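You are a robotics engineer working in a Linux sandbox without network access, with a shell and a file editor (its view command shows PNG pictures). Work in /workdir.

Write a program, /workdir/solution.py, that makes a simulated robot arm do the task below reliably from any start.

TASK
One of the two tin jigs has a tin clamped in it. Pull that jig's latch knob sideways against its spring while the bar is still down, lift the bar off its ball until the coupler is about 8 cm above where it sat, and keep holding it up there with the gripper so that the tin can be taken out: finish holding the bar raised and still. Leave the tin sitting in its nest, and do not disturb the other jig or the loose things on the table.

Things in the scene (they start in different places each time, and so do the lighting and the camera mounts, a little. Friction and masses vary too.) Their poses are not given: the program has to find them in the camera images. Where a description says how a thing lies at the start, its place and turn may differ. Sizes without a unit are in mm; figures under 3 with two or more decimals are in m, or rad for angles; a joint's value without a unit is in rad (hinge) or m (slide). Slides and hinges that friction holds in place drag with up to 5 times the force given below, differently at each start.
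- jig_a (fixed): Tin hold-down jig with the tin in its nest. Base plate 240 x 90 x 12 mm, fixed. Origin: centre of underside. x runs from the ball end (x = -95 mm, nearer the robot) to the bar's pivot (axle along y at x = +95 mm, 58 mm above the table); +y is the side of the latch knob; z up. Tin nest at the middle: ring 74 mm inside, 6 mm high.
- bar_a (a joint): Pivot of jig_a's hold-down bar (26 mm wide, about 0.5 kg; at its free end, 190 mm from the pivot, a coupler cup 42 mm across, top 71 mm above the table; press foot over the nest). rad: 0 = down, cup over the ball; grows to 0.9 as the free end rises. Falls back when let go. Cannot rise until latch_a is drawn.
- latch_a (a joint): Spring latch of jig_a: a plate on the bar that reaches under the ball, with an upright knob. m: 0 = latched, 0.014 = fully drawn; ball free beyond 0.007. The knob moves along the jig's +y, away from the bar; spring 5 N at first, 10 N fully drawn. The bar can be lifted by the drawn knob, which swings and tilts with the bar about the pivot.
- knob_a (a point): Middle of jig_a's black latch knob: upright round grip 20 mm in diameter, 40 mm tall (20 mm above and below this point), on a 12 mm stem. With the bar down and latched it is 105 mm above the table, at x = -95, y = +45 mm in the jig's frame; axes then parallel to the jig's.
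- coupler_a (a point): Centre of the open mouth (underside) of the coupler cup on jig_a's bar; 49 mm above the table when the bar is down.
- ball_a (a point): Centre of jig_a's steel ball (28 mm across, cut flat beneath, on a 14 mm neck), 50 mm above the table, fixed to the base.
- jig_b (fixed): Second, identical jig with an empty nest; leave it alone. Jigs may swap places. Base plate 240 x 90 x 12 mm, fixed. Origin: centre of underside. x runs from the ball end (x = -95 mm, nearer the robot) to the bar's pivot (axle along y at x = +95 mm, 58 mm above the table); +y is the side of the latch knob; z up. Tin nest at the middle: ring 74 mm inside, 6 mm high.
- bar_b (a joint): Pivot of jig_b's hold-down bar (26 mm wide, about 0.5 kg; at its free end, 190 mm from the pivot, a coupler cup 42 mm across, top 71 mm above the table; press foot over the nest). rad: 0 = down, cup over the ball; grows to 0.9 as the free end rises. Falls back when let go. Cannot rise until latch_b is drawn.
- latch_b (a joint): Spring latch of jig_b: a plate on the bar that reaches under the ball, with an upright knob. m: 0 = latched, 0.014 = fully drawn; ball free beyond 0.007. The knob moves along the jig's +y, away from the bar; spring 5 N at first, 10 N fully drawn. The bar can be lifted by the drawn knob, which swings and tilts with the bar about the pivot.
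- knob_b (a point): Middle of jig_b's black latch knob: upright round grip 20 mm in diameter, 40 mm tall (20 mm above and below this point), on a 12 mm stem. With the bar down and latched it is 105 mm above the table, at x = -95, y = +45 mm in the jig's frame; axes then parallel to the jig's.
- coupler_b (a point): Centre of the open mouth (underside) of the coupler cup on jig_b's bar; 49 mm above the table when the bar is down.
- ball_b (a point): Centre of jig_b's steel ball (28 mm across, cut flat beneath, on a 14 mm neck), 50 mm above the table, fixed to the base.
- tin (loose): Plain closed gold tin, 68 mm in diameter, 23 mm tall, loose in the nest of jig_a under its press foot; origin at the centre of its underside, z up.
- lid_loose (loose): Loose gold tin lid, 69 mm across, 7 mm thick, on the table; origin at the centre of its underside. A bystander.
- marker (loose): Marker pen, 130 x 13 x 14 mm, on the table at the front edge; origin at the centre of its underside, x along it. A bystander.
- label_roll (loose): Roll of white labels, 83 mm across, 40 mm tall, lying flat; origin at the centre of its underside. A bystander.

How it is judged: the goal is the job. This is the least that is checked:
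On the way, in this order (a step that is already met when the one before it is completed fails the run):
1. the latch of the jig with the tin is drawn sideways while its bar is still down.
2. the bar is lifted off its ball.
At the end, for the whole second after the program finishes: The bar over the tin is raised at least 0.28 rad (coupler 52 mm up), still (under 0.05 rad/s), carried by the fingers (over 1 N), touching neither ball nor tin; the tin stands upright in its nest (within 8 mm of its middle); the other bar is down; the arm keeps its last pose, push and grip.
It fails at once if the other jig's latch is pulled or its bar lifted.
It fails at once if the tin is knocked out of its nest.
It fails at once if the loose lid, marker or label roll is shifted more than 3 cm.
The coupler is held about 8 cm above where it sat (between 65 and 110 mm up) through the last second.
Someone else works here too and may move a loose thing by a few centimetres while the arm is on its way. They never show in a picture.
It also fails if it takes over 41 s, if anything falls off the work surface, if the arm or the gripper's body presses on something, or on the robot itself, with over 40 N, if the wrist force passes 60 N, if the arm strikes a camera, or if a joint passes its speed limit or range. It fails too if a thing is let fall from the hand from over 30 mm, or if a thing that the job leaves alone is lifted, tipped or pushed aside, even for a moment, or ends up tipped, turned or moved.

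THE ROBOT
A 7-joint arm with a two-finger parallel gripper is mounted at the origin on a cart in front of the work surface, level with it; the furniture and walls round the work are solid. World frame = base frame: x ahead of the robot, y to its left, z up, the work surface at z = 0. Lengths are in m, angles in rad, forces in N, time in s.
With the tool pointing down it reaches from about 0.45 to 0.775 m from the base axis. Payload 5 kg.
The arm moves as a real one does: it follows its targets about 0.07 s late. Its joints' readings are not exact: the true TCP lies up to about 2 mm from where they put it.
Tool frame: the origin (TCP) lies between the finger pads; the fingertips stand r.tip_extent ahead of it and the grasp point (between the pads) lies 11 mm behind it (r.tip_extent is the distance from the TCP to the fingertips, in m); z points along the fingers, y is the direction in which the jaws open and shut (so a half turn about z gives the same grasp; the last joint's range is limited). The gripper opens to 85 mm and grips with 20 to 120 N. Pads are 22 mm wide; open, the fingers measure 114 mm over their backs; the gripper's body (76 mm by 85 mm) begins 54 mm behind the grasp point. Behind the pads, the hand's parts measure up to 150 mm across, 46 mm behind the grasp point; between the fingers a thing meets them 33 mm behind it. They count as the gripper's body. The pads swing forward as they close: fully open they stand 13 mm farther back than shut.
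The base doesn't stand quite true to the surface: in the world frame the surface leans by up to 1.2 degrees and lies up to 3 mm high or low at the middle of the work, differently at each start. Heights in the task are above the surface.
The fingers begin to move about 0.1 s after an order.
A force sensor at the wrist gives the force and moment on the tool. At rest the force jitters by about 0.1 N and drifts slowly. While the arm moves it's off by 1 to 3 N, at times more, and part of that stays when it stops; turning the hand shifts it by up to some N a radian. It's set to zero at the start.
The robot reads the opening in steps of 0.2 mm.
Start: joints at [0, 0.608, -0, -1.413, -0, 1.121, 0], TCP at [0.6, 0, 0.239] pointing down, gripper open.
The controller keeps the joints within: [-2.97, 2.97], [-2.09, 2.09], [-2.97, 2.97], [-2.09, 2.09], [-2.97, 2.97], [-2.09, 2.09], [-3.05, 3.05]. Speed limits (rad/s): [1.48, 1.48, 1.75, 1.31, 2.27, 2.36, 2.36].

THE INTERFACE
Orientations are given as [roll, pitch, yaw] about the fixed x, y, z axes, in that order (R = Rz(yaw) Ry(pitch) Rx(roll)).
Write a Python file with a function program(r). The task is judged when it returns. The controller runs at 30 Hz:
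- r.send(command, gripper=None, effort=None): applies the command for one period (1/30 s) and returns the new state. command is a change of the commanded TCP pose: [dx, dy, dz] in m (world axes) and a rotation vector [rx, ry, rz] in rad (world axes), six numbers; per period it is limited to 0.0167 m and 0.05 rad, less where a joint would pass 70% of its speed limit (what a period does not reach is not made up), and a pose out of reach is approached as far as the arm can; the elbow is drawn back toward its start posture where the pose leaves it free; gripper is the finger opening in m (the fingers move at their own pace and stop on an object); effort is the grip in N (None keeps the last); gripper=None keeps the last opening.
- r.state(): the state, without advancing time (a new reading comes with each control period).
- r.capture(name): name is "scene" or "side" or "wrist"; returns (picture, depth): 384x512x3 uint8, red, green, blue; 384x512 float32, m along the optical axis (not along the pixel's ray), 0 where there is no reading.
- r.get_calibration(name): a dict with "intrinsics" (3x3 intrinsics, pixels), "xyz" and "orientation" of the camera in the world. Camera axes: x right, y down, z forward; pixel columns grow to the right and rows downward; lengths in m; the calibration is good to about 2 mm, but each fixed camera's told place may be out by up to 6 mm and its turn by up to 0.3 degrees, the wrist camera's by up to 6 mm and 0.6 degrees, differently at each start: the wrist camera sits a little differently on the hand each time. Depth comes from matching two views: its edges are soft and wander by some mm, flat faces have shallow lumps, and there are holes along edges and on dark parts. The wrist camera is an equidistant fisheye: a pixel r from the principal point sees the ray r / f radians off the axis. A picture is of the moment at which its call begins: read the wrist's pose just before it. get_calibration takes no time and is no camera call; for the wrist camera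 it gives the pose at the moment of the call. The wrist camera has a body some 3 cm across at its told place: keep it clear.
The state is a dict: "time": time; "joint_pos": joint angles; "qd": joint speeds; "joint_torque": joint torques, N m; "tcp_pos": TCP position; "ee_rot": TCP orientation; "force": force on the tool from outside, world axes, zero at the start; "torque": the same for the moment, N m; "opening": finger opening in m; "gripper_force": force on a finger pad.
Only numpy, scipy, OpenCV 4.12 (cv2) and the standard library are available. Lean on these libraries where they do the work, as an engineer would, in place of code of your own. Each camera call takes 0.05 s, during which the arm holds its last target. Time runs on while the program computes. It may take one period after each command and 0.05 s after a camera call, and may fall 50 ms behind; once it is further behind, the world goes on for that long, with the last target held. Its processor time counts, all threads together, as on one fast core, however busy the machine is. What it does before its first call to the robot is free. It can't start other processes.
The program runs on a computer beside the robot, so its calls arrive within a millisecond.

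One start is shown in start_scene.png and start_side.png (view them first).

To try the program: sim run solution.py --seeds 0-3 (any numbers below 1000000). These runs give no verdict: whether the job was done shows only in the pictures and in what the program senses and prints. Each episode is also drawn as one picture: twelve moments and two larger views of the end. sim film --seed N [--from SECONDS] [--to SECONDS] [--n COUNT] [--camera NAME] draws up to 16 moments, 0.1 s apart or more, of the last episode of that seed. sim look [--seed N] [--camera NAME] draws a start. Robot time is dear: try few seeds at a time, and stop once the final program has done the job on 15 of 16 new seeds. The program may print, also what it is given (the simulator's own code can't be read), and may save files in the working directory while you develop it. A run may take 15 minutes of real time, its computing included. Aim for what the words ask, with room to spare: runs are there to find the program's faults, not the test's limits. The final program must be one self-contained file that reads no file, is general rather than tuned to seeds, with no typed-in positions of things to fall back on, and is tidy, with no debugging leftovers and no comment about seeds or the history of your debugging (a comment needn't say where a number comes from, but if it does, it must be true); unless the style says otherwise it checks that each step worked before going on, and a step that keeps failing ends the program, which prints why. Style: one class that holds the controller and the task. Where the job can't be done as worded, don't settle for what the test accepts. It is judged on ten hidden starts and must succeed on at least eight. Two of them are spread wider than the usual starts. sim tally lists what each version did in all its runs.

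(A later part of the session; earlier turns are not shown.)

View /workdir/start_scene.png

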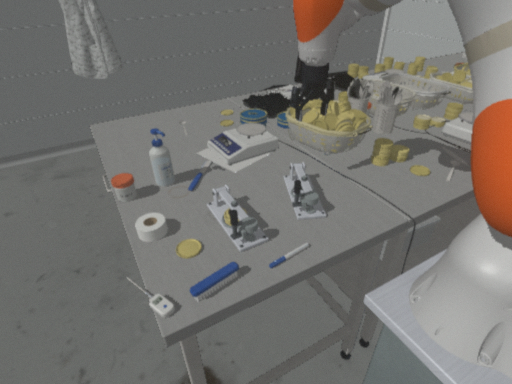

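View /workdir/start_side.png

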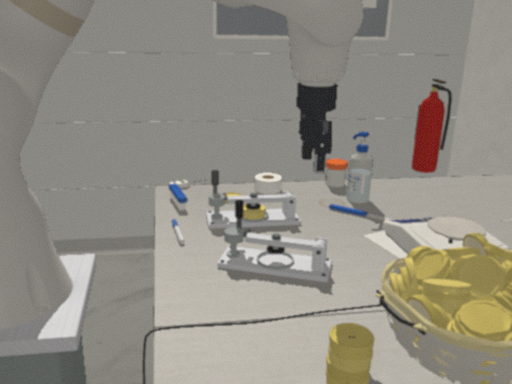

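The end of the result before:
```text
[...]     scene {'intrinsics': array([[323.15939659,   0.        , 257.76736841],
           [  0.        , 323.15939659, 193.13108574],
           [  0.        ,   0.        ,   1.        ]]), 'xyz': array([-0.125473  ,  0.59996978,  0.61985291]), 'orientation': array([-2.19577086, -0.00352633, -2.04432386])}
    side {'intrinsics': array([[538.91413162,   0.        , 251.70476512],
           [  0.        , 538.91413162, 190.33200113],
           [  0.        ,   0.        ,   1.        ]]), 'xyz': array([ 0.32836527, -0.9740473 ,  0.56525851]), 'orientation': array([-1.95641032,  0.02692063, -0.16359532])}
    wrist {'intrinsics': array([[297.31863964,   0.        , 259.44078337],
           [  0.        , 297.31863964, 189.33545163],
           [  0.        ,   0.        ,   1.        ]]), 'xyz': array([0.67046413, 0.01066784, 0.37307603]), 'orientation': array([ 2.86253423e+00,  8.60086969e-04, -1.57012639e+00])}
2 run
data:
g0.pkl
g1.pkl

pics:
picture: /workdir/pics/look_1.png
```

```bash
cd /workdir; cat > v.py <<'E'
import pickle,cv2,numpy as np,sys
rows=[]
for k in (0,1):
    g=pickle.load(open(f'data/g{k}.pkl','rb'))
    rows.append(np.hstack([g[n][1][...,::-1] for n in ['scene','side','wrist']]))
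    ds=[]
    for n,(a,b) in zip(['scene','side','wrist'],[(.6,1.6),(.7,1.7),(.15,.55)]):
        d=g[n][2]; im=cv2.applyColorMap(np.uint8(np.clip((d-a)/(b-a),0,1)*255),cv2.COLORMAP_TURBO); im[d==0]=0; ds.append(im)
    rows.append(np.hstack(ds))
cv2.imwrite('o.png',np.vstack(rows))
E
python3 v.py; ls pics
```

View /workdir/o.png

View /workdir/pics/look_1.png

```text
look_1.png
```

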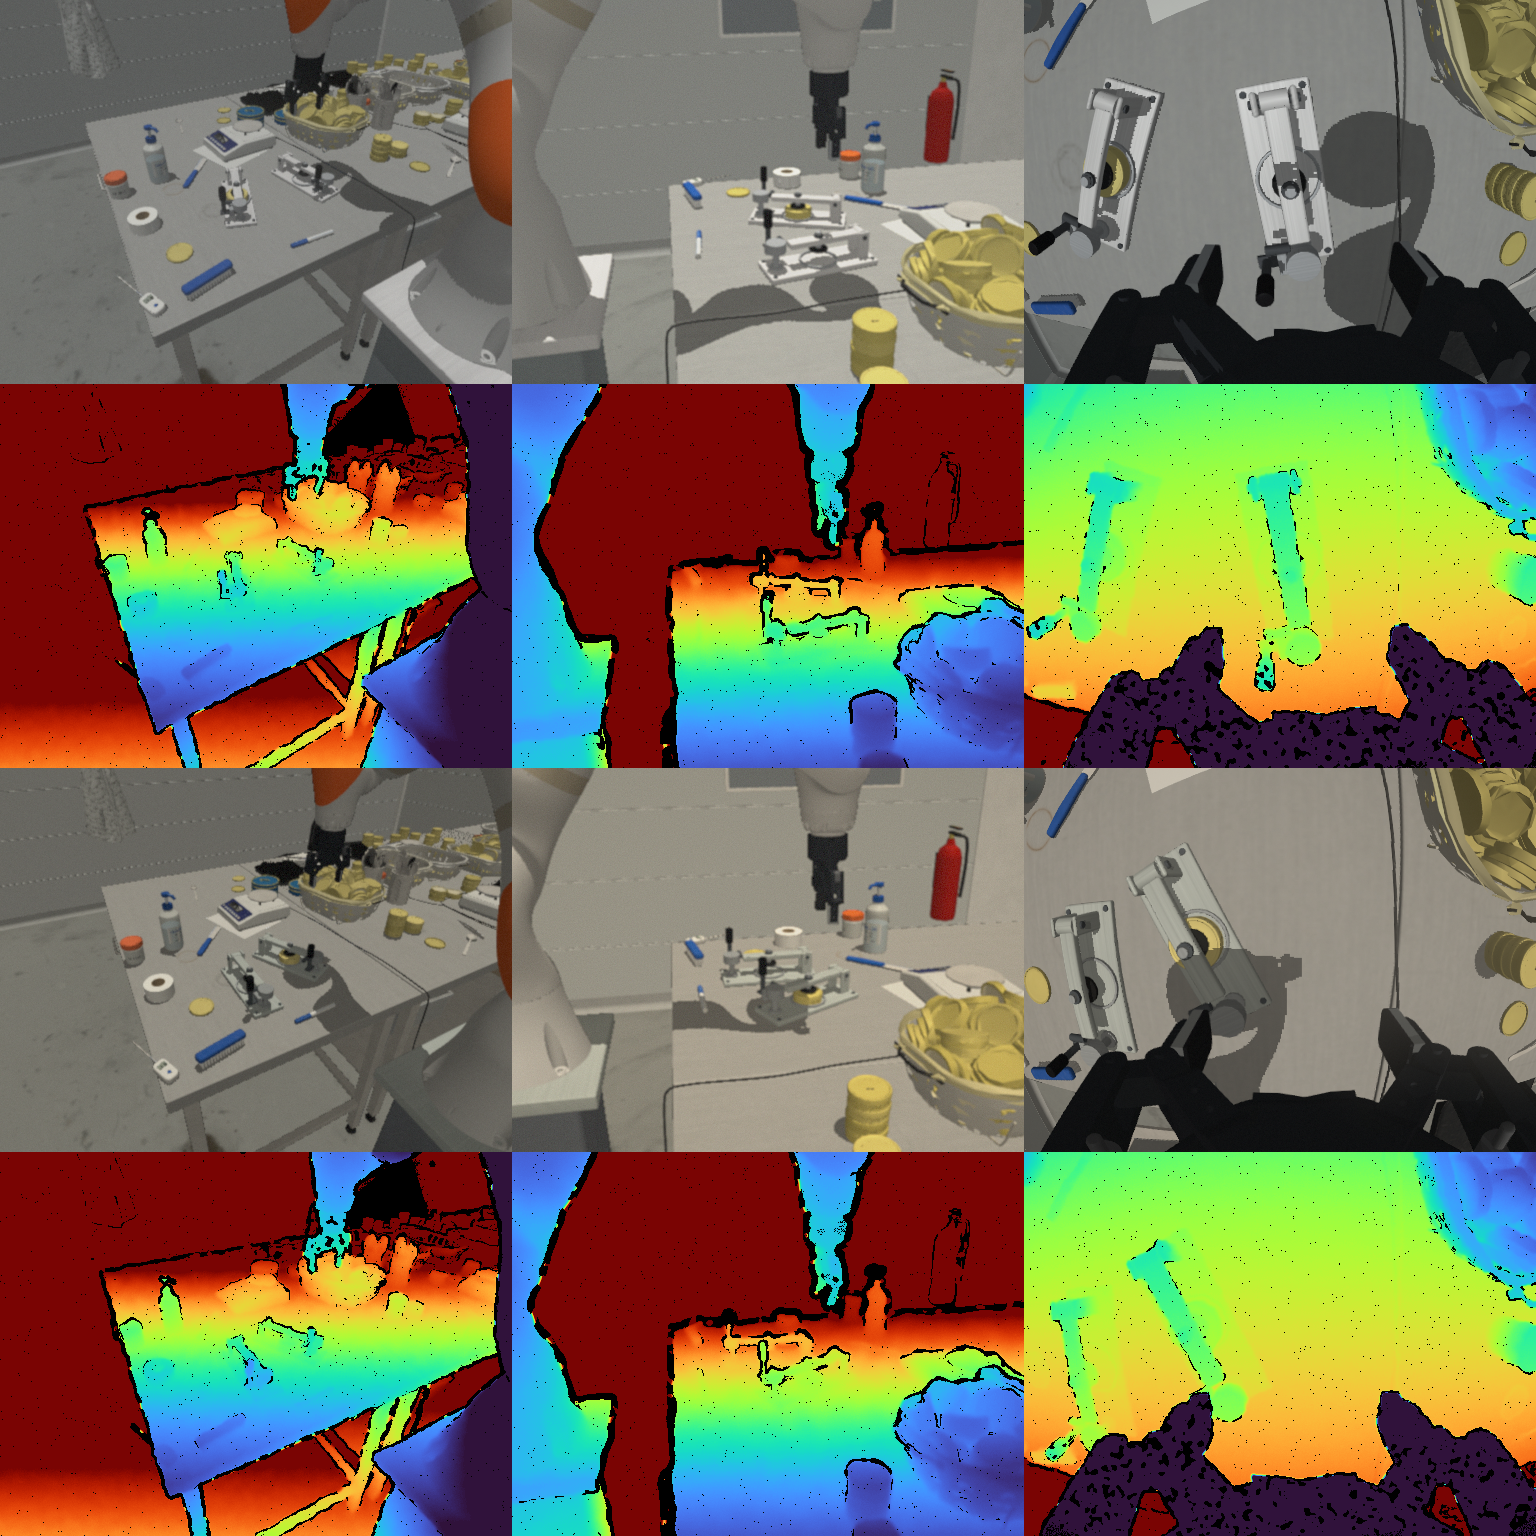

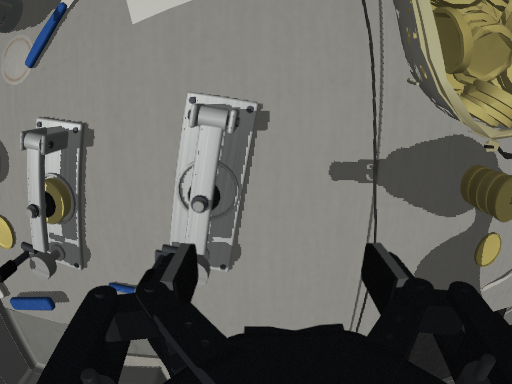

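```bash
cd /workdir; cat > lib.py <<'E'
import pickle,cv2,numpy as np
from scipy.spatial.transform import Rotation as Ro
def cloud(n,c,p,d):
    K=c['intrinsics']; v,u=np.mgrid[:384,:512]
    x=(u-K[0,2])/K[0,0]; y=(v-K[1,2])/K[1,1]
    if n=='wrist':
        th=np.hypot(x,y); s=np.tan(np.minimum(th,1.4))/np.maximum(th,1e-9); x=x*s;y=y*s
    P=np.stack([x*d,y*d,d],-1)@Ro.from_euler('xyz',c['orientation']).as_matrix().T+c['xyz']
    m=d>0
    return P[m],p[m]
def top(P,C,res=.002,x0=.3,x1=.9,y0=-.3,y1=.5,zmax=.14):
    m=(P[:,2]<.16)&(P[:,2]>-.03)&(P[:,0]>x0)&(P[:,0]<x1)&(P[:,1]>y0)&(P[:,1]<y1)
    P=P[m];C=C[m];o=np.argsort(P[:,2]);P=P[o];C=C[o]
    i=((x1-P[:,0])/res).astype(int);j=((y1-P[:,1])/res).astype(int)
    H=np.zeros((int((x1-x0)/res)+1,int((y1-y0)/res)+1,3),np.uint8);I=H.copy()
    H[i,j]=cv2.applyColorMap(np.uint8(np.clip((P[:,2]+.01)/zmax,0,1)*255)[:,None],cv2.COLORMAP_TURBO)[:,0];I[i,j]=C[:,::-1]
    return H,I
E
cat > v.py <<'E'
from lib import *
rows=[]
for k in (0,1):
    g=pickle.load(open(f'data/g{k}.pkl','rb'))
    t=[top(*cloud(n,*g[n])) for n in ['scene','side','wrist']]
    rows+= [np.hstack([a[0] for a in t]),np.hstack([a[1] for a in t])]
cv2.imwrite('o.png',np.vstack(rows))
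E
python3 v.py; for s in 3 4 5 6 7 8 9 10 11 12 13 14; do sim look --seed $s --camera scene; done
```

View /workdir/o.png

```text
picture: /workdir/pics/look_2.png
picture: /workdir/pics/look_3.png
picture: /workdir/pics/look_4.png
picture: /workdir/pics/look_5.png
picture: /workdir/pics/look_6.png
picture: /workdir/pics/look_7.png
picture: /workdir/pics/look_8.png
picture: /workdir/pics/look_9.png
picture: /workdir/pics/look_10.png
picture: /workdir/pics/look_11.png
picture: /workdir/pics/look_12.png
picture: /workdir/pics/look_13.png
```

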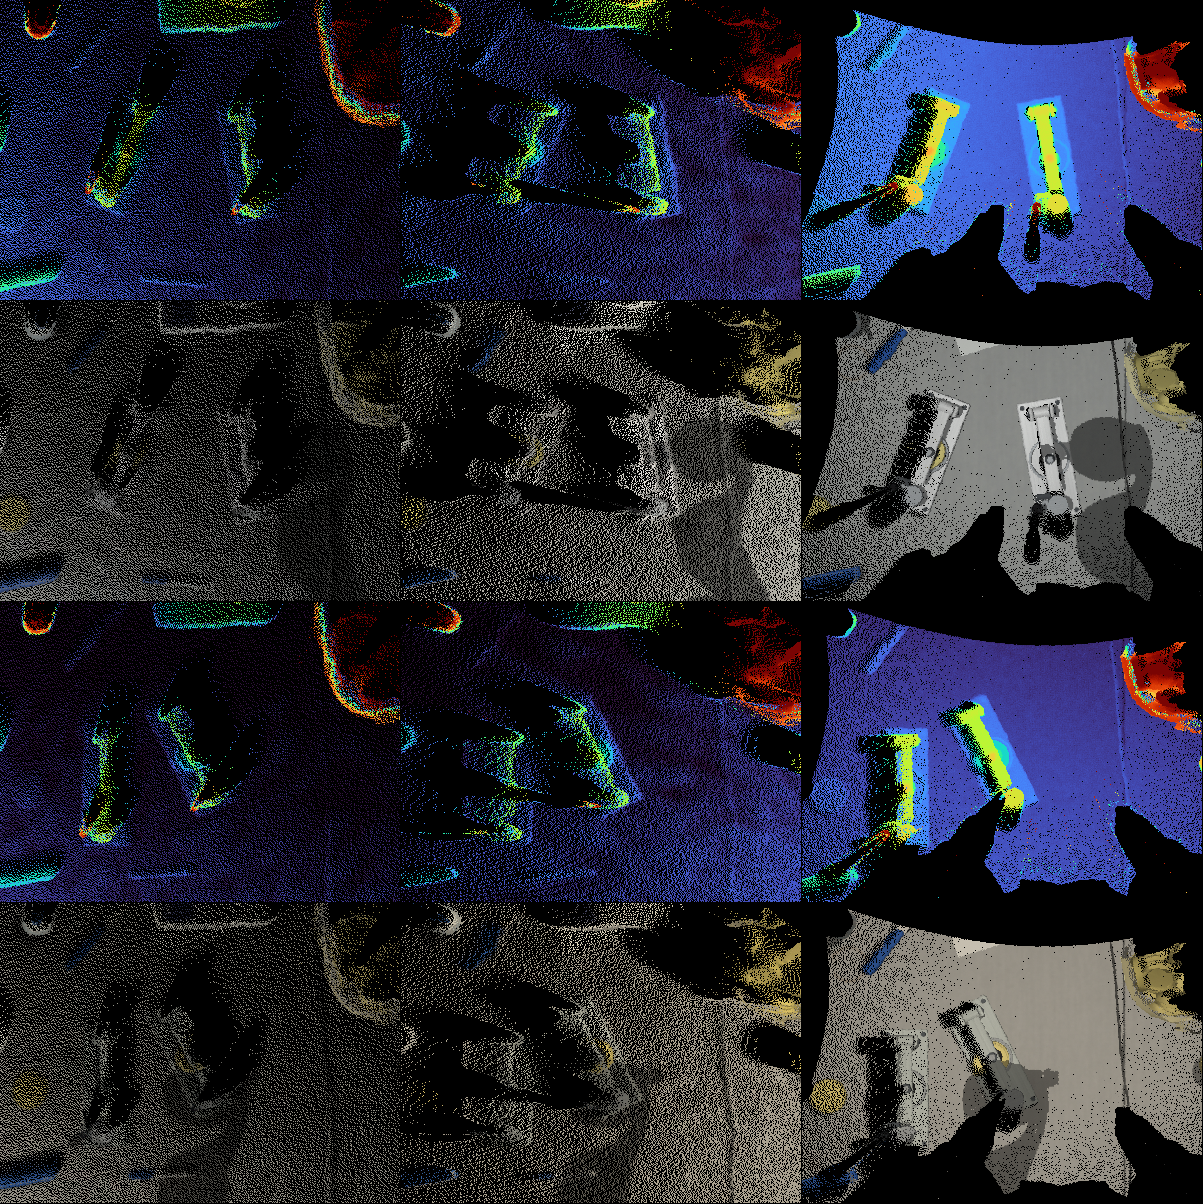

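```bash
cd /workdir; python3 -c "
import cv2,numpy as np
I=[cv2.imread(f'pics/look_{k}.png') for k in range(2,14)];print(I[0].shape)
I=[cv2.resize(i[100:330,80:400],None,fx=1.4,fy=1.4) for i in I]
cv2.imwrite('o.png',np.vstack([np.hstack(I[i:i+3]) for i in range(0,12,3)]))"
```

View /workdir/o.png

```text
(384, 512, 3)
```

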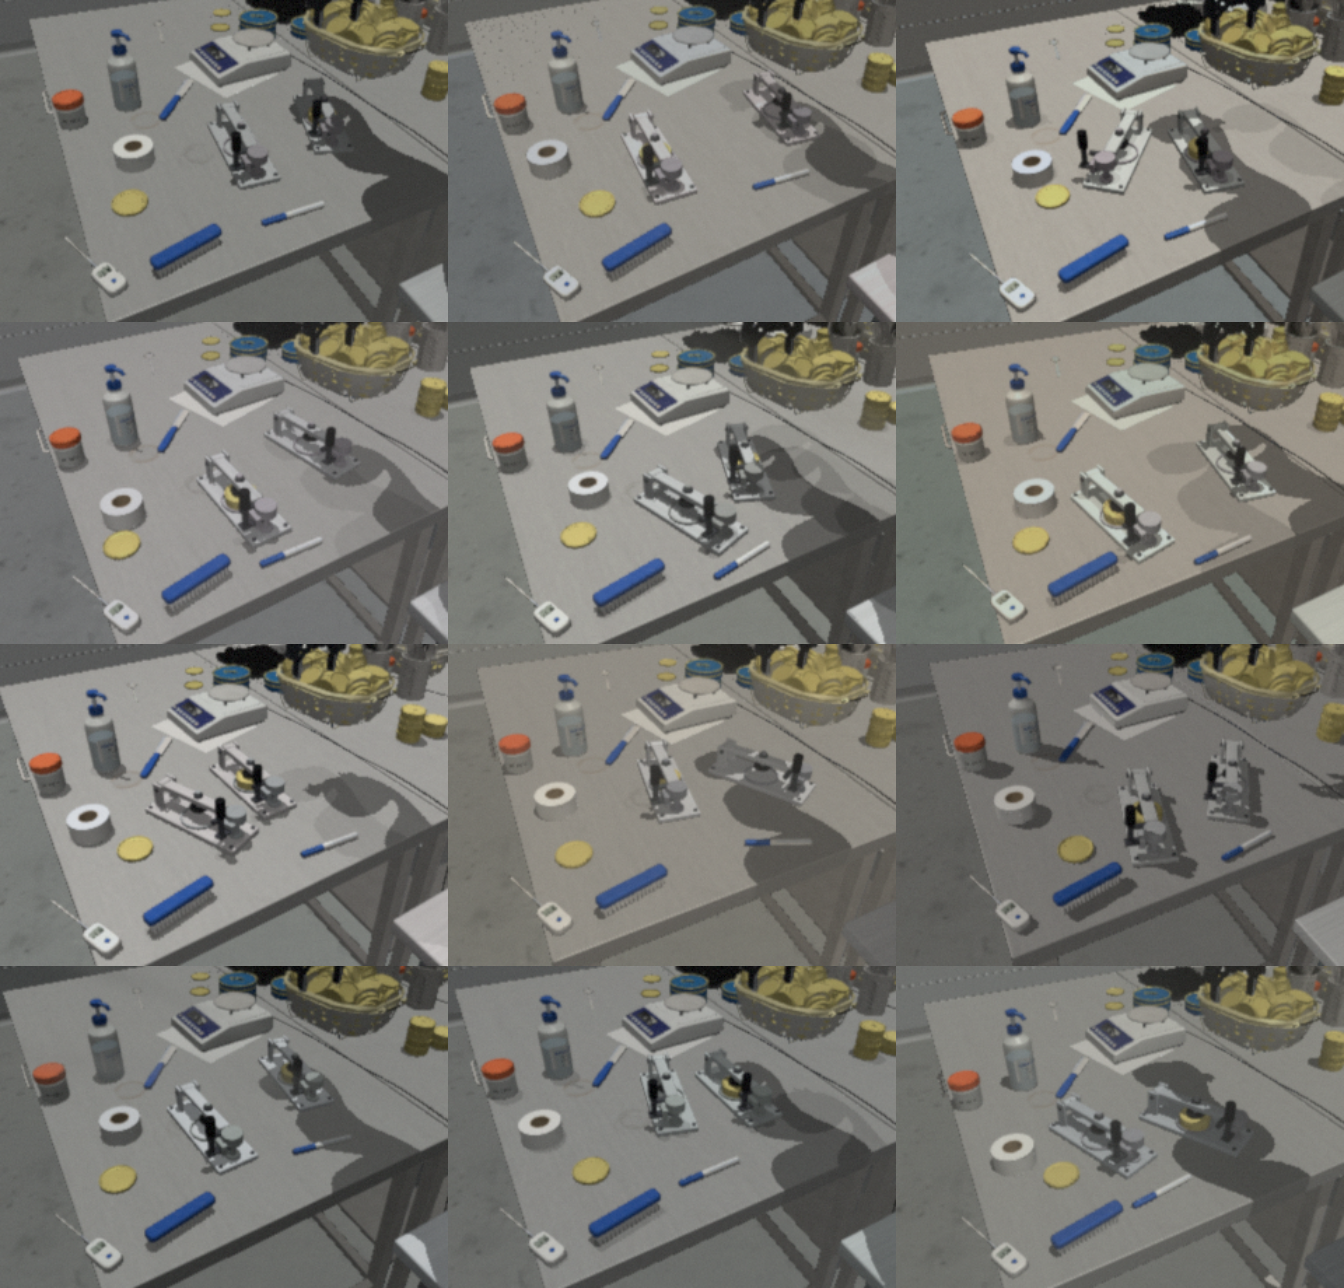

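```bash
cd /workdir; cat > dev1.py <<'E'
import numpy as np, cv2, pickle, os
from scipy.spatial.transform import Rotation as Rot
DT=1/30
DOWN=Rot.from_euler('x',np.pi)
class J:
    def __init__(s,r):
        s.r=r; s.s=r.state(); s.pos=s.s['tcp_pos'].copy(); s.rot=Rot.from_euler('xyz',s.s['ee_rot'])
    def step(s,pos,rot):
        s.s=s.r.send(np.r_[pos-s.pos,(rot*s.rot.inv()).as_rotvec()]); s.pos,s.rot=pos,rot
    def move(s,pos,rot):
        p0,r0=s.pos,s.rot; w=(rot*r0.inv()).as_rotvec()
        T=max(.4,1.57*np.linalg.norm(pos-p0)/.25,1.57*np.linalg.norm(w)/1.3); n=int(T/DT)+1
        for k in range(1,n+1):
            u=.5-.5*np.cos(np.pi*k/n); s.step(p0+u*(pos-p0),Rot.from_rotvec(u*w)*r0)
        for k in range(9): s.step(pos,rot)
        print(round(s.s['time'],2),(s.s['tcp_pos']-pos).round(4),(Rot.from_euler('xyz',s.s['ee_rot'])*rot.inv()).as_rotvec().round(4),s.s['joint_pos'].round(2),s.s['force'].round(1))
def program(r):
    j=J(r); out=[]
    for yaw in (-.35,1.1,-.35,-1.8):
        R=Rot.from_euler('z',yaw)
        j.move(np.array([.585,.225,.21])-R.apply([.07,0,0]),R*DOWN)
        c=r.get_calibration('wrist'); out.append((c,*r.capture('wrist')))
    pickle.dump(out,open('data/v0.pkl','wb'))
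E
sim run dev1.py --seeds 0; cat > v.py <<'E'
from lib import *
g=pickle.load(open('data/v0.pkl','rb'))
g=[g[0],g[1],g[3]]
t=[top(*cloud('wrist',*a),res=.001,x0=.4,x1=.784,y0=-.03,y1=.482) for a in g]
cv2.imwrite('o.png',np.vstack([np.hstack([a[1][...,::-1] for a in g])]+[np.hstack([a[i][:384,:512] for a in t]) for i in (0,1)]))
E
python3 v.py
```

View /workdir/o.png

```text
seed 0: ran (9.67 s)
  peaks (forces smoothed over 0.04 s; joint_speed as a share of its limit): {'wrist_N': 0.98, 'joint_speed': 0.56}
  printed:
    1.97 [-0.  0. -0.] [ 0.  0. -0.] [ 0.46  0.59 -0.02 -1.53  0.01  1.03  0.79] [ 0.5 -0.2 -0.2]
    4.08 [-0. -0. -0.] [-0.0001  0.     -0.    ] [ 0.15  0.6   0.2  -1.52 -0.13  1.03 -0.72] [-1.3 -0.4 -0. ]
    6.2 [-0. -0. -0.] [-0.  0.  0.] [ 0.53  0.59 -0.11 -1.53  0.07  1.03  0.74] [ 0.5 -0.1  0. ]
    8.32 [-0. -0. -0.] [ 0.  0. -0.] [ 0.59  0.81 -0.25 -1.17  0.2   1.19  2.14] [ 0.9 -1.6  0. ]
seed 0 drawn, picture: /workdir/pics/film_3_0.png
1 run
```

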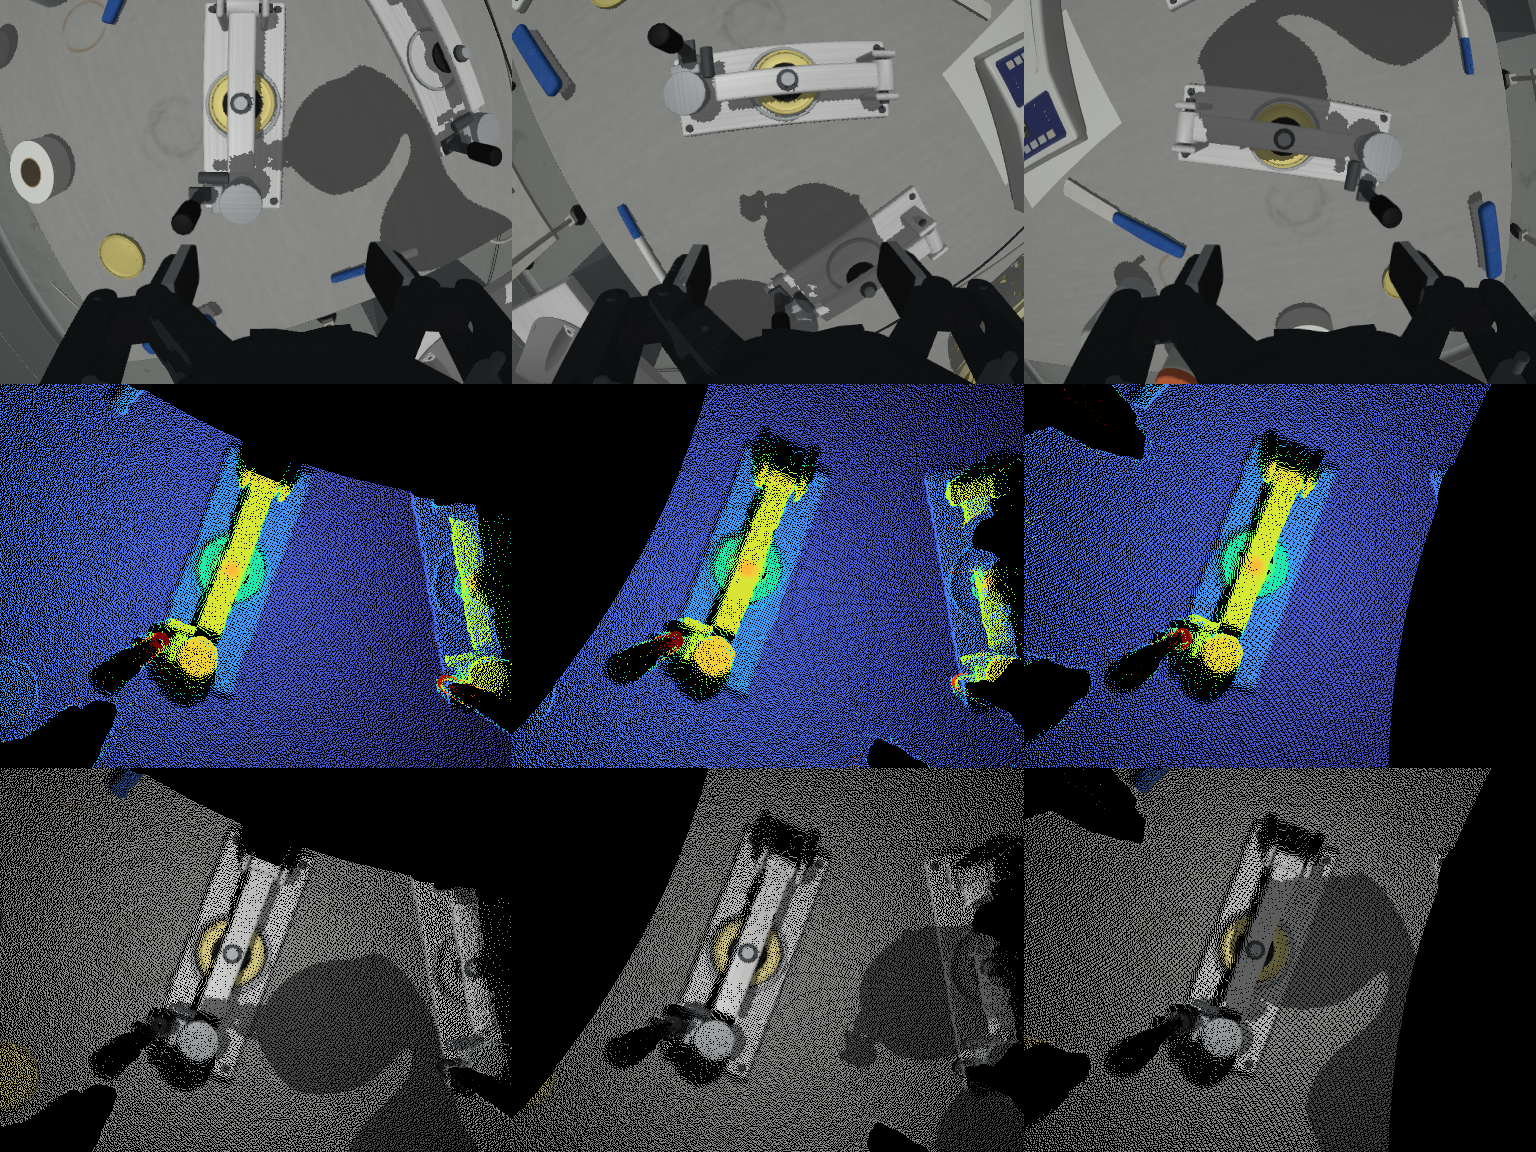

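```bash
cd /workdir; cat > v.py <<'E'
from lib import *
g=pickle.load(open('data/v0.pkl','rb'))
ims=[]
for a in (g[0],g[1],g[3]):
    P,C=cloud('wrist',*a)
    m=(np.hypot(P[:,0]-.6,P[:,1]-.24)<.2)&(abs(P[:,2])<.02);Q=P[m];A=np.c_[Q[:,:2]-[.6,.24],np.ones(len(Q))];k=np.ones(len(Q),bool)
    for t in (.008,.004,.002,.002): c=np.linalg.lstsq(A[k],Q[k,2],rcond=None)[0];k=abs(A@c-Q[:,2])<t
    print(c,np.std((A@c-Q[:,2])[k]))
    P[:,2]-=np.c_[P[:,:2]-[.6,.24],np.ones(len(P))]@c
    L=Ro.from_euler('z',.365).apply(P-[.597,.248,0])
    m=(abs(L[:,0])<.15)&(abs(L[:,1])<.08)&(L[:,2]<.15);L=L[m];o=np.argsort(L[:,2]);L=L[o]
    im=np.zeros((400,750,3),np.uint8);s=im.copy()
    col=cv2.applyColorMap(np.uint8(np.clip(L[:,2]/.13,0,1)*255)[:,None],cv2.COLORMAP_TURBO)[:,0]
    for p,cc in zip(L,col):
        cv2.circle(im,(int((p[0]+.15)*2500),int((.08-p[1])*2500)),1,cc.tolist(),-1)
        s[np.clip(int((.15-p[2])*2500),0,399),int((p[0]+.15)*2500)]=255
    ims.append(np.hstack([im,s]))
    for x in (-.095,-.05,0,.05,.09): print(x,np.median(L[(abs(L[:,0]-x)<.005)&(abs(L[:,1])<.007),2]).round(4),end=' ')
    print(np.percentile(L[L[:,2]>.1,2],[50,90,99]))
cv2.imwrite('o.png',np.vstack(ims))
E
python3 v.py
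```

View /workdir/o.png

```text
[0.00144691 0.02469753 0.00578348] 0.0007588843871990535
-0.095 0.0707 -0.05 0.0655 0 0.0754 0.05 0.0654 0.09 0.0677 [0.12196305 0.12440892 0.13252748]
[-0.00800319  0.01669017  0.0060886 ] 0.0007614101725373877
-0.095 0.0705 -0.05 0.0655 0 0.0762 0.05 0.0655 0.09 0.0666 [0.12228133 0.12446102 0.1252698 ]
[0.01064549 0.01569716 0.00520942] 0.0007595932202725632
-0.095 0.0706 -0.05 0.0655 0 0.0726 0.05 0.0653 0.09 0.0664 [0.11994657 0.12407282 0.12509154]
```

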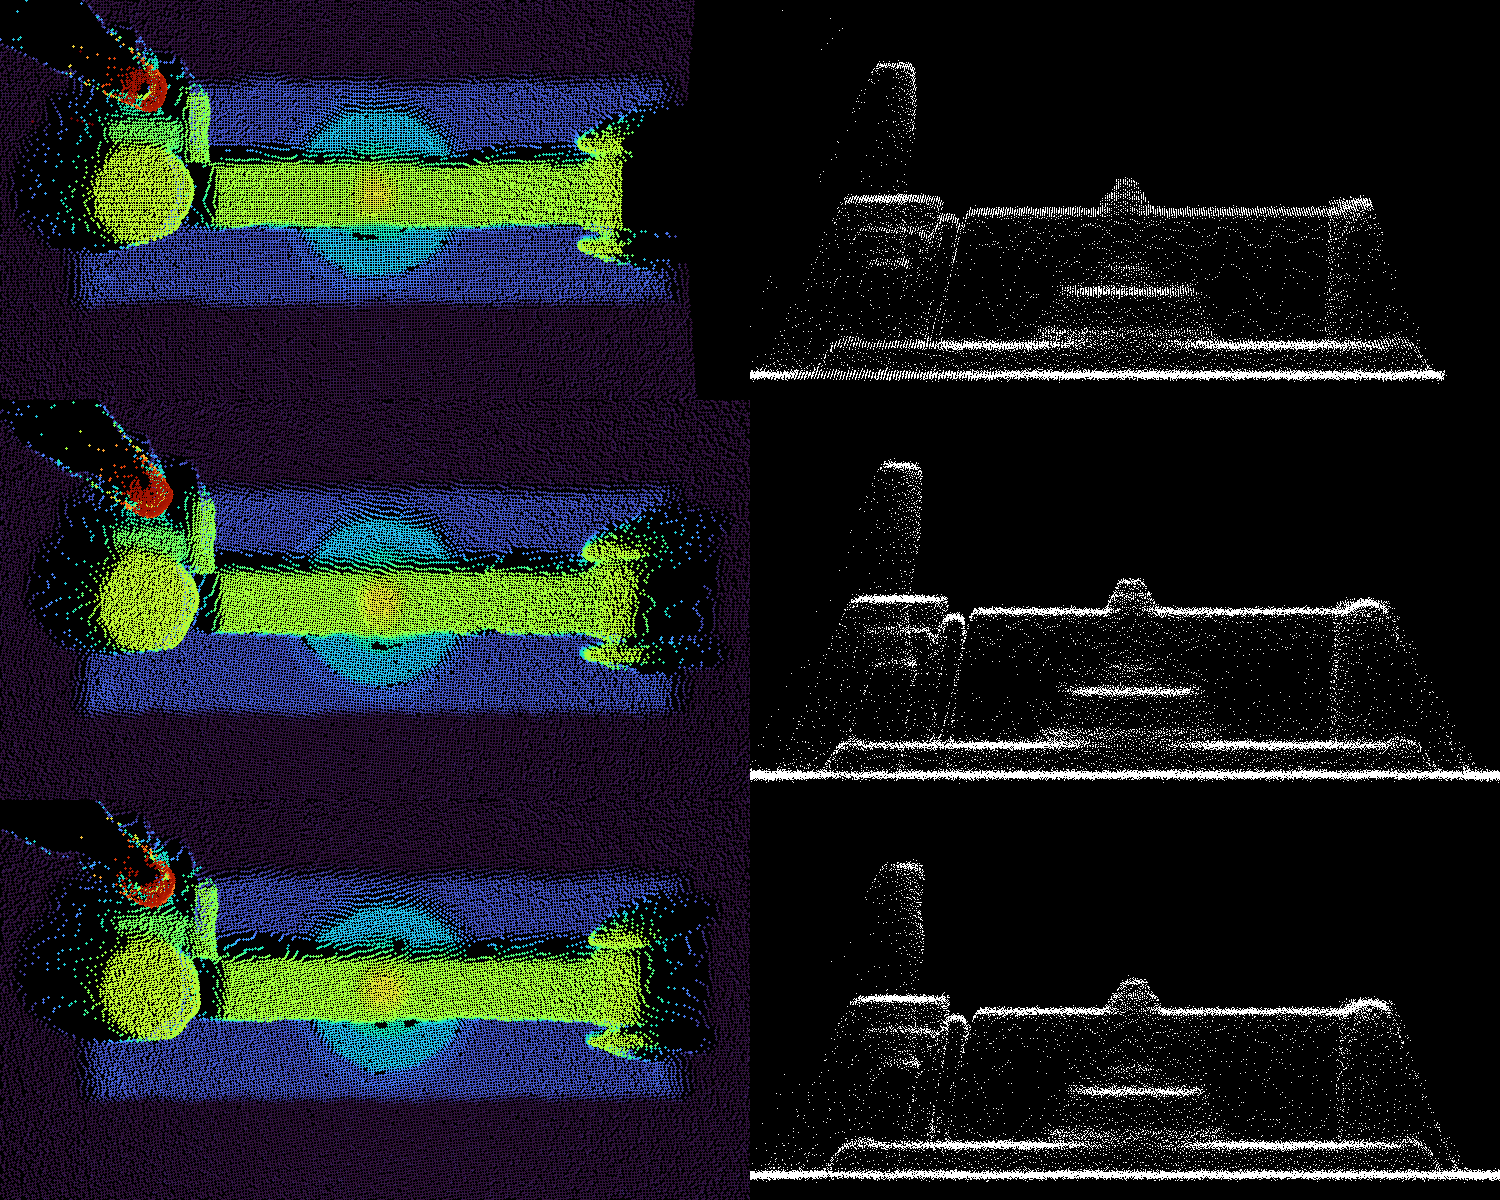

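```bash
cd /workdir; cat > solution.py <<'E'
"""Unlatch the jig that holds the tin, lift its bar by the latch knob and hold it up.

Jig frame: origin under the middle of the base plate, x towards the pivot, y towards
the knob, z up. Lengths are in m, angles in rad, forces in N.
"""
import cv2
import numpy as np
from scipy.spatial.transform import Rotation

DT = 1 / 30
TOOL_DOWN = Rotation.from_euler("x", np.pi)
X, Y, Z = np.eye(3)

# The jig, in its own frame, with the bar down.
PIVOT = np.array([0.095, 0.0, 0.058])
KNOB = np.array([-0.095, 0.045, 0.105])
CUP_TOP = np.array([-0.095, 0.0, 0.071])
COUPLER = np.array([-0.095, 0.0, 0.049])
BAR_TOP = 0.0655
KNOB_DIAMETER = 0.020
LATCH_TRAVEL = 0.014

# Looking.
MAP_CORNER = np.array([0.25, -0.60])
MAP_SHAPE = (130, 240)
MAP_CELL = 0.005
VIEW_HEIGHT = 0.235
VIEW_TURN = 1.5

# Gripping, drawing and lifting.
GRASP_BEHIND_TCP = 0.011
WRIST_BEHIND_TCP = 0.29
INNER_REACH = 0.46
APPROACH_OPENING = 0.052
HOVER = 0.06
LIGHT_GRIP, FIRM_GRIP = 20.0, 70.0
DRAW_SPEED = 0.008
STOP_FORCE = 17.0
HOLD_FORCE = 11.0
COMPLIANCE = 0.0003  # m/s per N
FORCE_LIMIT = 30.0
RISE = 0.082
RISE_TOLERANCE = 0.008
LAST_ATTEMPT_TIME = 27.0


class StepFailed(Exception):
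    """A step's check showed that it did not work."""


class BarLifter:
    """The arm's controller and the task."""

    def __init__(self, robot):
        self.robot = robot
        self.state = robot.state()
        self.pos = np.array(self.state["tcp_pos"])
        self.rot = Rotation.from_euler("xyz", self.state["ee_rot"])
        self.force_zero = np.zeros(3)
        # The pose of the jig with the tin.
        self.origin = np.zeros(3)
        self.axes = Rotation.identity()
        # The hand on the knob: its pose in the jig frame with the bar down, and the swing.
        self.grip_pos = np.zeros(3)
        self.grip_rot = TOOL_DOWN
        self.swing = 0.0

    # ------------------------------------------------------------------ task

    def run(self):
        try:
            self.locate_jig()
            self.raise_bar()
        except StepFailed as failure:
            print(f"Stopped: {failure}")

    def raise_bar(self):
        """Grip, draw and lift; after a failure put the bar down, let go and try again."""
        while True:
            try:
                self.grip_knob()
                self.draw_latch()
                self.lift_bar()
                return
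            except StepFailed as failure:
                print(f"Attempt failed: {failure}")
                self.back_out()
                if self.state["time"] > LAST_ATTEMPT_TIME:
                    raise StepFailed(f"{failure}, and no time is left to try again")
                self.locate_knob_again()

    # ---------------------------------------------------------------- motion

    def step(self, pos, rot, **gripper):
        """Command a TCP pose for one period."""
        change = np.r_[pos - self.pos, (rot * self.rot.inv()).as_rotvec()]
        self.state = self.robot.send(change, **gripper)
        self.pos, self.rot = pos, rot

    def wait(self, seconds, **gripper):
        """Hold the pose; return the mean force meanwhile."""
        forces = []
        for _ in range(round(seconds / DT)):
            self.step(self.pos, self.rot, **gripper)
            forces.append(self.state["force"])
        return np.mean(forces, axis=0)

    @staticmethod
    def ramp(seconds):
        """A smooth run from 0 to 1, one value per period."""
        count = int(max(seconds, 0.4) / DT)
        return 0.5 - 0.5 * np.cos(np.pi * np.arange(1, count + 1) / count)

    def move(self, pos, rot, speed=0.25, max_force=None):
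        """Move in a straight line, come to rest and check the arrival."""
        for _ in range(2):
            start_pos, start_rot = self.pos, self.rot
            start_force = self.state["force"]
            turn = (rot * start_rot.inv()).as_rotvec()
            seconds = max(np.linalg.norm(pos - start_pos) / speed, np.linalg.norm(turn) / 1.35)
            for u in self.ramp(seconds * np.pi / 2):
                self.step(start_pos + u * (pos - start_pos), Rotation.from_rotvec(u * turn) * start_rot)
                if max_force and np.linalg.norm(self.state["force"] - start_force) > max_force:
                    raise StepFailed("the hand touched something on its way")
            self.wait(0.25)
            reached_pos = np.array(self.state["tcp_pos"])
            reached_rot = Rotation.from_euler("xyz", self.state["ee_rot"])
            if np.linalg.norm(reached_pos - pos) < 0.002 and (reached_rot * rot.inv()).magnitude() < 0.01:
                return
            self.pos, self.rot = reached_pos, reached_rot
        raise StepFailed(f"the arm cannot reach {np.round(pos, 3)}")

    # ---------------------------------------------------------------- vision

    def point_cloud(self, camera):
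        """World points and their colours from one camera."""
        calibration = self.robot.get_calibration(camera)
        picture, depth = self.robot.capture(camera)
        k = np.asarray(calibration["intrinsics"])
        row, column = np.nonzero(depth > 0)
        rays = np.c_[(column - k[0, 2]) / k[0, 0], (row - k[1, 2]) / k[1, 1]]
        if camera == "wrist":
            angle = np.maximum(np.linalg.norm(rays, axis=1, keepdims=True), 1e-9)
            rays *= np.tan(angle) / angle
        points = np.c_[rays, np.ones(len(rays))] * depth[row, column, None]
        turn = Rotation.from_euler("xyz", calibration["orientation"]).as_matrix()
        return points @ turn.T + calibration["xyz"], picture[row, column]

    @staticmethod
    def fit_table(points):
        """The table as (a, b, c) in z = a x + b y + c."""
        points = points[np.abs(points[:, 2]) < 0.025][::5]
        if len(points) < 200:
            raise StepFailed("the table is not in view")
        design = np.c_[points[:, :2], np.ones(len(points))]
        plane = np.array([0.0, 0.0, np.median(points[:, 2])])
        for band in (0.012, 0.007, 0.004, 0.003, 0.002):
            near = np.abs(design @ plane - points[:, 2]) < band
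            plane = np.linalg.lstsq(design[near], points[near, 2], rcond=None)[0]
        return plane

    @staticmethod
    def jig_pose(xy, yaw, plane):
        """Origin and axes of a jig standing on the table plane."""
        normal = np.r_[-plane[:2], 1.0]
        lean = Rotation.from_rotvec(np.cross(Z, normal / np.linalg.norm(normal)))
        return np.r_[xy, plane @ np.r_[xy, 1.0]], lean * Rotation.from_euler("z", yaw)

    def survey(self):
        """Maps of the work area from all cameras: bar-high things, knob-high things, gold."""
        maps = np.zeros((3, *MAP_SHAPE), np.float32)
        for camera in ("scene", "side", "wrist"):
            points, colours = self.point_cloud(camera)
            cells = np.floor((points[:, :2] - MAP_CORNER) / MAP_CELL).astype(int)
            inside = np.all((cells >= 0) & (cells < MAP_SHAPE), axis=1)
            points, colours, cells = points[inside], colours[inside].astype(float), cells[inside]
            plane = self.fit_table(points)
            height = points[:, 2] - points[:, :2] @ plane[:2] - plane[2]
            gold = colours[:, 2] < 0.7 * colours[:, :2].min(axis=1) - 8
            layers = ((height > 0.048) & (height < 0.082),
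                      (height > 0.090) & (height < 0.135),
                      (height > 0.012) & (height < 0.045) & gold)
            for layer, chosen in zip(maps, layers):
                layer[tuple(cells[chosen].T)] = 1
        return maps

    def find_jigs(self):
        """Rough (xy, yaw) of the likely jigs, the one showing the most gold first."""
        bar_map, knob_map, gold_map = self.survey()
        wide_bar_map = cv2.dilate(bar_map, np.ones((2, 2), np.uint8))
        wide_knob_map = cv2.dilate(knob_map, np.ones((3, 3), np.uint8))
        dx, dy = np.mgrid[-32:33, -32:33] * MAP_CELL

        def share(layer, mask):
            kernel = mask.astype(np.float32) / mask.sum()
            return cv2.filter2D(layer, -1, kernel, borderType=cv2.BORDER_CONSTANT)

        yaws = np.radians(np.arange(-80, 81, 5))
        scores = []
        for yaw in yaws:
            x = dx * np.cos(yaw) + dy * np.sin(yaw)
            y = dy * np.cos(yaw) - dx * np.sin(yaw)
            bar = (np.abs(x) < 0.11) & (np.abs(y) < 0.012)
            flanks = (x > -0.055) & (x < 0.07) & (np.abs(y) > 0.03) & (np.abs(y) < 0.06)
            ends = (np.abs(x) > 0.125) & (np.abs(x) < 0.15) & (np.abs(y) < 0.025)
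            knob = np.hypot(x - KNOB[0], y - KNOB[1]) < 0.012
            scores.append(share(wide_bar_map, bar) - share(bar_map, flanks | ends)
                          + 0.3 * share(wide_knob_map, knob) - share(knob_map, bar | flanks))
        score, best_yaw = np.max(scores, axis=0), yaws[np.argmax(scores, axis=0)]
        gold = share(gold_map, np.hypot(dx, dy) < 0.04)

        peaks = []
        while len(peaks) < 3 and score.max() > 0.4:
            cell = np.unravel_index(score.argmax(), score.shape)
            peaks.append(cell)
            cv2.circle(score, (int(cell[1]), int(cell[0])), round(0.09 / MAP_CELL), 0, -1)
        peaks[:2] = sorted(peaks[:2], key=lambda cell: -gold[cell])
        return [(MAP_CORNER + (np.array(cell) + 0.5) * MAP_CELL, best_yaw[cell]) for cell in peaks]

    def fit_jig(self, points, xy, yaw):
        """Refine a jig's pose on a view from above: (xy, yaw, table plane, holds the tin)."""
        points = points[np.linalg.norm(points[:, :2] - xy, axis=1) < 0.19]
        plane = self.fit_table(points)
        points = points[points[:, 2] - points[:, :2] @ plane[:2] - plane[2] > 0.006]
        for margin in (0.02, 0.012, 0.006, 0.004, 0.004):
            origin, axes = self.jig_pose(xy, yaw, plane)
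            local = axes.inv().apply(points - origin)
            x, y, z = local.T
            bar = (np.abs(z - BAR_TOP) < 0.005) & (x > -0.05) & (x < 0.06) & (np.abs(y) < 0.015 + margin)
            cup = (np.abs(z - CUP_TOP[2]) < 0.003) & (np.hypot(x - CUP_TOP[0], y) < 0.021 + margin)
            if bar.sum() < 300 or cup.sum() < 100:
                raise StepFailed("no bar and coupler seen from above")
            slope, offset = np.polyfit(x[bar], y[bar], 1)
            cup_x = x[cup].mean()
            yaw += np.arctan(slope)
            cup_centre = origin + axes.apply([cup_x, slope * cup_x + offset, CUP_TOP[2]])
            xy = (cup_centre - self.jig_pose(xy, yaw, plane)[1].apply(CUP_TOP))[:2]
        knob = (z > 0.095) & (z < 0.135) & (np.hypot(x - KNOB[0], y - KNOB[1]) < 0.016)
        if knob.sum() < 10:
            raise StepFailed("no knob seen beside the coupler")
        nest = (np.hypot(x, y) < 0.031) & (np.abs(y) > 0.02)
        return xy, yaw, plane, nest.sum() > 20 and np.median(z[nest]) > 0.026

    def view_jig(self, xy, yaw, side):
        """Look straight down on a jig, the hand turned about a quarter turn to one side."""
        target = np.r_[xy - 0.04 * np.array([np.cos(yaw), np.sin(yaw)]), VIEW_HEIGHT]
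        rot = Rotation.from_euler("z", np.arctan2(target[1], target[0]) + side * VIEW_TURN) * TOOL_DOWN
        mount = self.rot.inv().apply(self.robot.get_calibration("wrist")["xyz"] - self.pos)
        self.move(target - rot.apply(mount) * [1, 1, 0], rot)
        for tries_left in (1, 0):
            try:
                return self.fit_jig(self.point_cloud("wrist")[0], xy, yaw)
            except StepFailed:
                if not tries_left:
                    raise

    def locate_jig(self):
        """Find the jig with the tin. Two opposite views cancel the camera's mounting error."""
        for rough_xy, rough_yaw in self.find_jigs():
            try:
                xy, yaw, plane, has_tin = self.view_jig(rough_xy, rough_yaw, -1)
                if not has_tin:
                    raise StepFailed("its nest is empty")
                xy2, yaw2, plane2, has_tin = self.view_jig(xy, yaw, 1)
                if not has_tin or np.linalg.norm(xy2 - xy) > 0.03 or abs(yaw2 - yaw) > 0.08:
                    raise StepFailed("the two views disagree")
            except StepFailed as failure:
                print(f"Passed over the thing at {np.round(rough_xy, 2)}: {failure}")
                continue
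            self.origin, self.axes = self.jig_pose((xy + xy2) / 2, (yaw + yaw2) / 2, (plane + plane2) / 2)
            print(f"Jig with the tin at {np.round(self.origin, 3)}, yaw {(yaw + yaw2) / 2:.3f}")
            return
        raise StepFailed("found no jig with a tin in it")

    def seen_bar_angle(self):
        """The angle about the pivot at which the wrist camera sees the top of the bar."""
        x, y, z = (self.axes.inv().apply(self.point_cloud("wrist")[0] - self.origin) - PIVOT).T
        radius = np.hypot(x, z)
        chosen = (np.abs(y) < 0.007) & (radius > 0.11) & (radius < 0.145) & (x < 0) & (z > -0.005)
        if chosen.sum() < 50:
            raise StepFailed("the bar is not in view")
        return np.median(np.arctan2(z[chosen], -x[chosen]))

    # -------------------------------------------------------- hand on the knob

    def hand_pose(self):
        """World pose of the hand when its grip pose has swung with the bar."""
        swing = Rotation.from_rotvec(self.swing * Y)
        pos = self.origin + self.axes.apply(PIVOT + swing.apply(self.grip_pos - PIVOT))
        return pos, self.axes * swing * self.grip_rot

    def knob_force(self):
        """The force on the hand, in axes that swing with the bar."""
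        bar_axes = self.axes * Rotation.from_rotvec(self.swing * Y)
        return bar_axes.inv().apply(self.state["force"] - self.force_zero)

    def comply(self, pull, **gripper):
        """One period that yields along the bar and, if given, regulates the sideways pull."""
        force = self.knob_force()
        radial = (PIVOT - KNOB) * [1, 0, 1] / np.linalg.norm((PIVOT - KNOB)[::2])
        excess = force @ radial - np.clip(force @ radial, -3.0, 3.0)
        push = excess * radial
        if pull is not None:
            push += (force[1] + pull) * Y
        self.grip_pos = self.grip_pos + COMPLIANCE * DT * push
        self.step(*self.hand_pose(), **gripper)

    def check_grip(self):
        if abs(self.state["opening"] - KNOB_DIAMETER) > 0.004:
            raise StepFailed(f"the knob is not in the grip (opening {self.state['opening']:.4f})")

    def grip_knob(self):
        """Come down over the knob with the jaws across the bar and close on it."""
        # Close to the base the hand leans outwards, to keep the elbow within its range.
        reach = np.linalg.norm((self.origin + self.axes.apply(KNOB))[:2])
        lean = np.clip((INNER_REACH - reach) / WRIST_BEHIND_TCP, 0.0, 0.25)
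        self.grip_rot = Rotation.from_rotvec(lean * Y) * TOOL_DOWN
        self.grip_pos = KNOB + self.grip_rot.apply(GRASP_BEHIND_TCP * Z)
        self.swing = 0.0
        pos, rot = self.hand_pose()
        self.wait(DT, gripper=APPROACH_OPENING, effort=LIGHT_GRIP)
        self.move(pos + HOVER * Z, rot)
        self.move(pos, rot, speed=0.08, max_force=8.0)
        self.force_zero = self.wait(0.2)
        for _ in range(round(1.0 / DT)):
            self.comply(0.0, gripper=0.0)
        for _ in range(round(0.4 / DT)):
            self.comply(0.0, effort=FIRM_GRIP)
        self.check_grip()

    def draw_latch(self):
        """Pull the knob sideways until the latch meets its stop."""
        start = self.grip_pos[1]
        while -self.knob_force()[1] < STOP_FORCE:
            if self.grip_pos[1] - start > LATCH_TRAVEL + 0.010:
                raise StepFailed("the latch's stop was not felt")
            self.grip_pos = self.grip_pos + DRAW_SPEED * DT * Y
            self.comply(None)
        for _ in range(round(0.5 / DT)):
            self.comply(HOLD_FORCE)
        drawn = self.grip_pos[1] - start
        self.check_grip()
        if drawn < 0.009:
            raise StepFailed(f"the latch stuck after {1000 * drawn:.1f} mm")
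        print(f"Latch drawn {1000 * drawn:.1f} mm")

    def swing_to(self, angle):
        """Carry the drawn knob along its arc about the pivot."""
        start = self.swing
        for u in self.ramp(abs(angle - start) / 0.13):
            self.swing = start + u * (angle - start)
            self.comply(HOLD_FORCE)
            if np.linalg.norm(self.knob_force()) > FORCE_LIMIT:
                raise StepFailed("the bar does not move freely")

    def lift_bar(self):
        """Raise the bar, and check by sight and by its weight that it is held up."""
        length, drop = PIVOT[0] - COUPLER[0], PIVOT[2] - COUPLER[2]
        angle_down = self.seen_bar_angle()
        rise = 0.0
        for _ in range(3):
            self.swing_to(min(self.swing + np.arcsin((RISE - rise) / length), 0.6))
            load = self.force_zero[2] - self.wait(0.5)[2]
            self.check_grip()
            angle = self.seen_bar_angle() - angle_down
            rise = length * np.sin(angle) + drop * (1 - np.cos(angle))
            if abs(rise - RISE) < RISE_TOLERANCE:
                self.wait(0.5)
                print(f"Holding the coupler {1000 * rise:.0f} mm up; load on the hand {load:.1f} N")
                return
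        raise StepFailed(f"the coupler is {1000 * rise:.0f} mm up")

    def back_out(self):
        pass

    def locate_knob_again(self):
        raise StepFailed("no retry")


def program(r):
    BarLifter(r).run()
E
cat > off.py <<'E'
import pickle,numpy as np,time,sys,glob,cv2
import solution as S
class F:
    def __init__(s,g): s.g=g
    def state(s): return dict(tcp_pos=np.zeros(3),ee_rot=np.zeros(3))
    def get_calibration(s,n): return s.g[n][0]
    def capture(s,n): return s.g[n][1:]
if __name__=='__main__':
  for f in sorted(glob.glob('data/g*.pkl')):
    b=S.BarLifter(F(pickle.load(open(f,'rb'))));t=time.process_time();c=b.find_jigs();print(f,[(x.round(3),round(y,2)) for x,y in c],time.process_time()-t)
  for a in pickle.load(open('data/v0.pkl','rb')):
    b=S.BarLifter(F({'wrist':a}))
    for xy,yaw in (([.597,.248],-.36),([.61,.26],-.25),([.585,.235],-.45)):
        print(b.fit_jig(b.point_cloud('wrist')[0],np.array(xy),yaw))
E
python3 off.py
```

```text
data/g0.pkl [(array([0.598, 0.258]), np.float64(-0.35)), (array([0.582, 0.013]), np.float64(0.09)), (array([0.872, 0.062]), np.float64(1.4))] 3.612870973
data/g1.pkl [(array([0.592, 0.123]), np.float64(0.52)), (array([0.532, 0.293]), np.float64(0.0)), (array([0.872, 0.057]), np.float64(1.4))] 3.726975093
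(array([0.60000028, 0.25071958]), np.float64(-0.36970490935825395), array([ 0.00119183,  0.02479475, -0.00088676]), np.True_)
(array([0.60001789, 0.25071085]), np.float64(-0.3697064482435176), array([ 0.00129097,  0.02472699, -0.00092945]), np.True_)
(array([0.60000878, 0.25071635]), np.float64(-0.36951834533113503), array([ 0.00157518,  0.02467915, -0.0010928 ]), np.True_)
(array([0.6002662 , 0.24607131]), np.float64(-0.3593736339452574), array([-0.00807486,  0.01687452,  0.00690714]), np.True_)
(array([0.60025927, 0.24605991]), np.float64(-0.35936217566759426), array([-0.00796127,  0.0165402 ,  0.0069015 ]), np.True_)
(array([0.60026851, 0.24606844]), np.float64(-0.35937831294579703), array([-0.00806643,  0.01675704,  0.00690967]), np.True_)
(array([0.60047633, 0.25039023]), np.float64(-0.37017182472418664), array([ 0.00119742,  0.02435717, -0.00088714]), np.True_)
(array([0.600473  , 0.25038864]), np.float64(-0.3701712779819153), array([ 0.00114894,  0.02433132, -0.0008529 ]), np.True_)
(array([0.6004641 , 0.25039342]), np.float64(-0.37000207457527096), array([ 0.00114324,  0.0243163 , -0.00084331]), np.True_)
(array([0.60441755, 0.250474  ]), np.float64(-0.3664447234513568), array([ 0.01053126,  0.01567678, -0.00487374]), np.True_)
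(array([0.60442717, 0.25046964]), np.float64(-0.36636010752594933), array([ 0.010458  ,  0.01568078, -0.00481203]), np.True_)
(array([0.60442281, 0.25048023]), np.float64(-0.36644510805338293), array([ 0.0106106 ,  0.01577555, -0.0049364 ]), np.True_)
```

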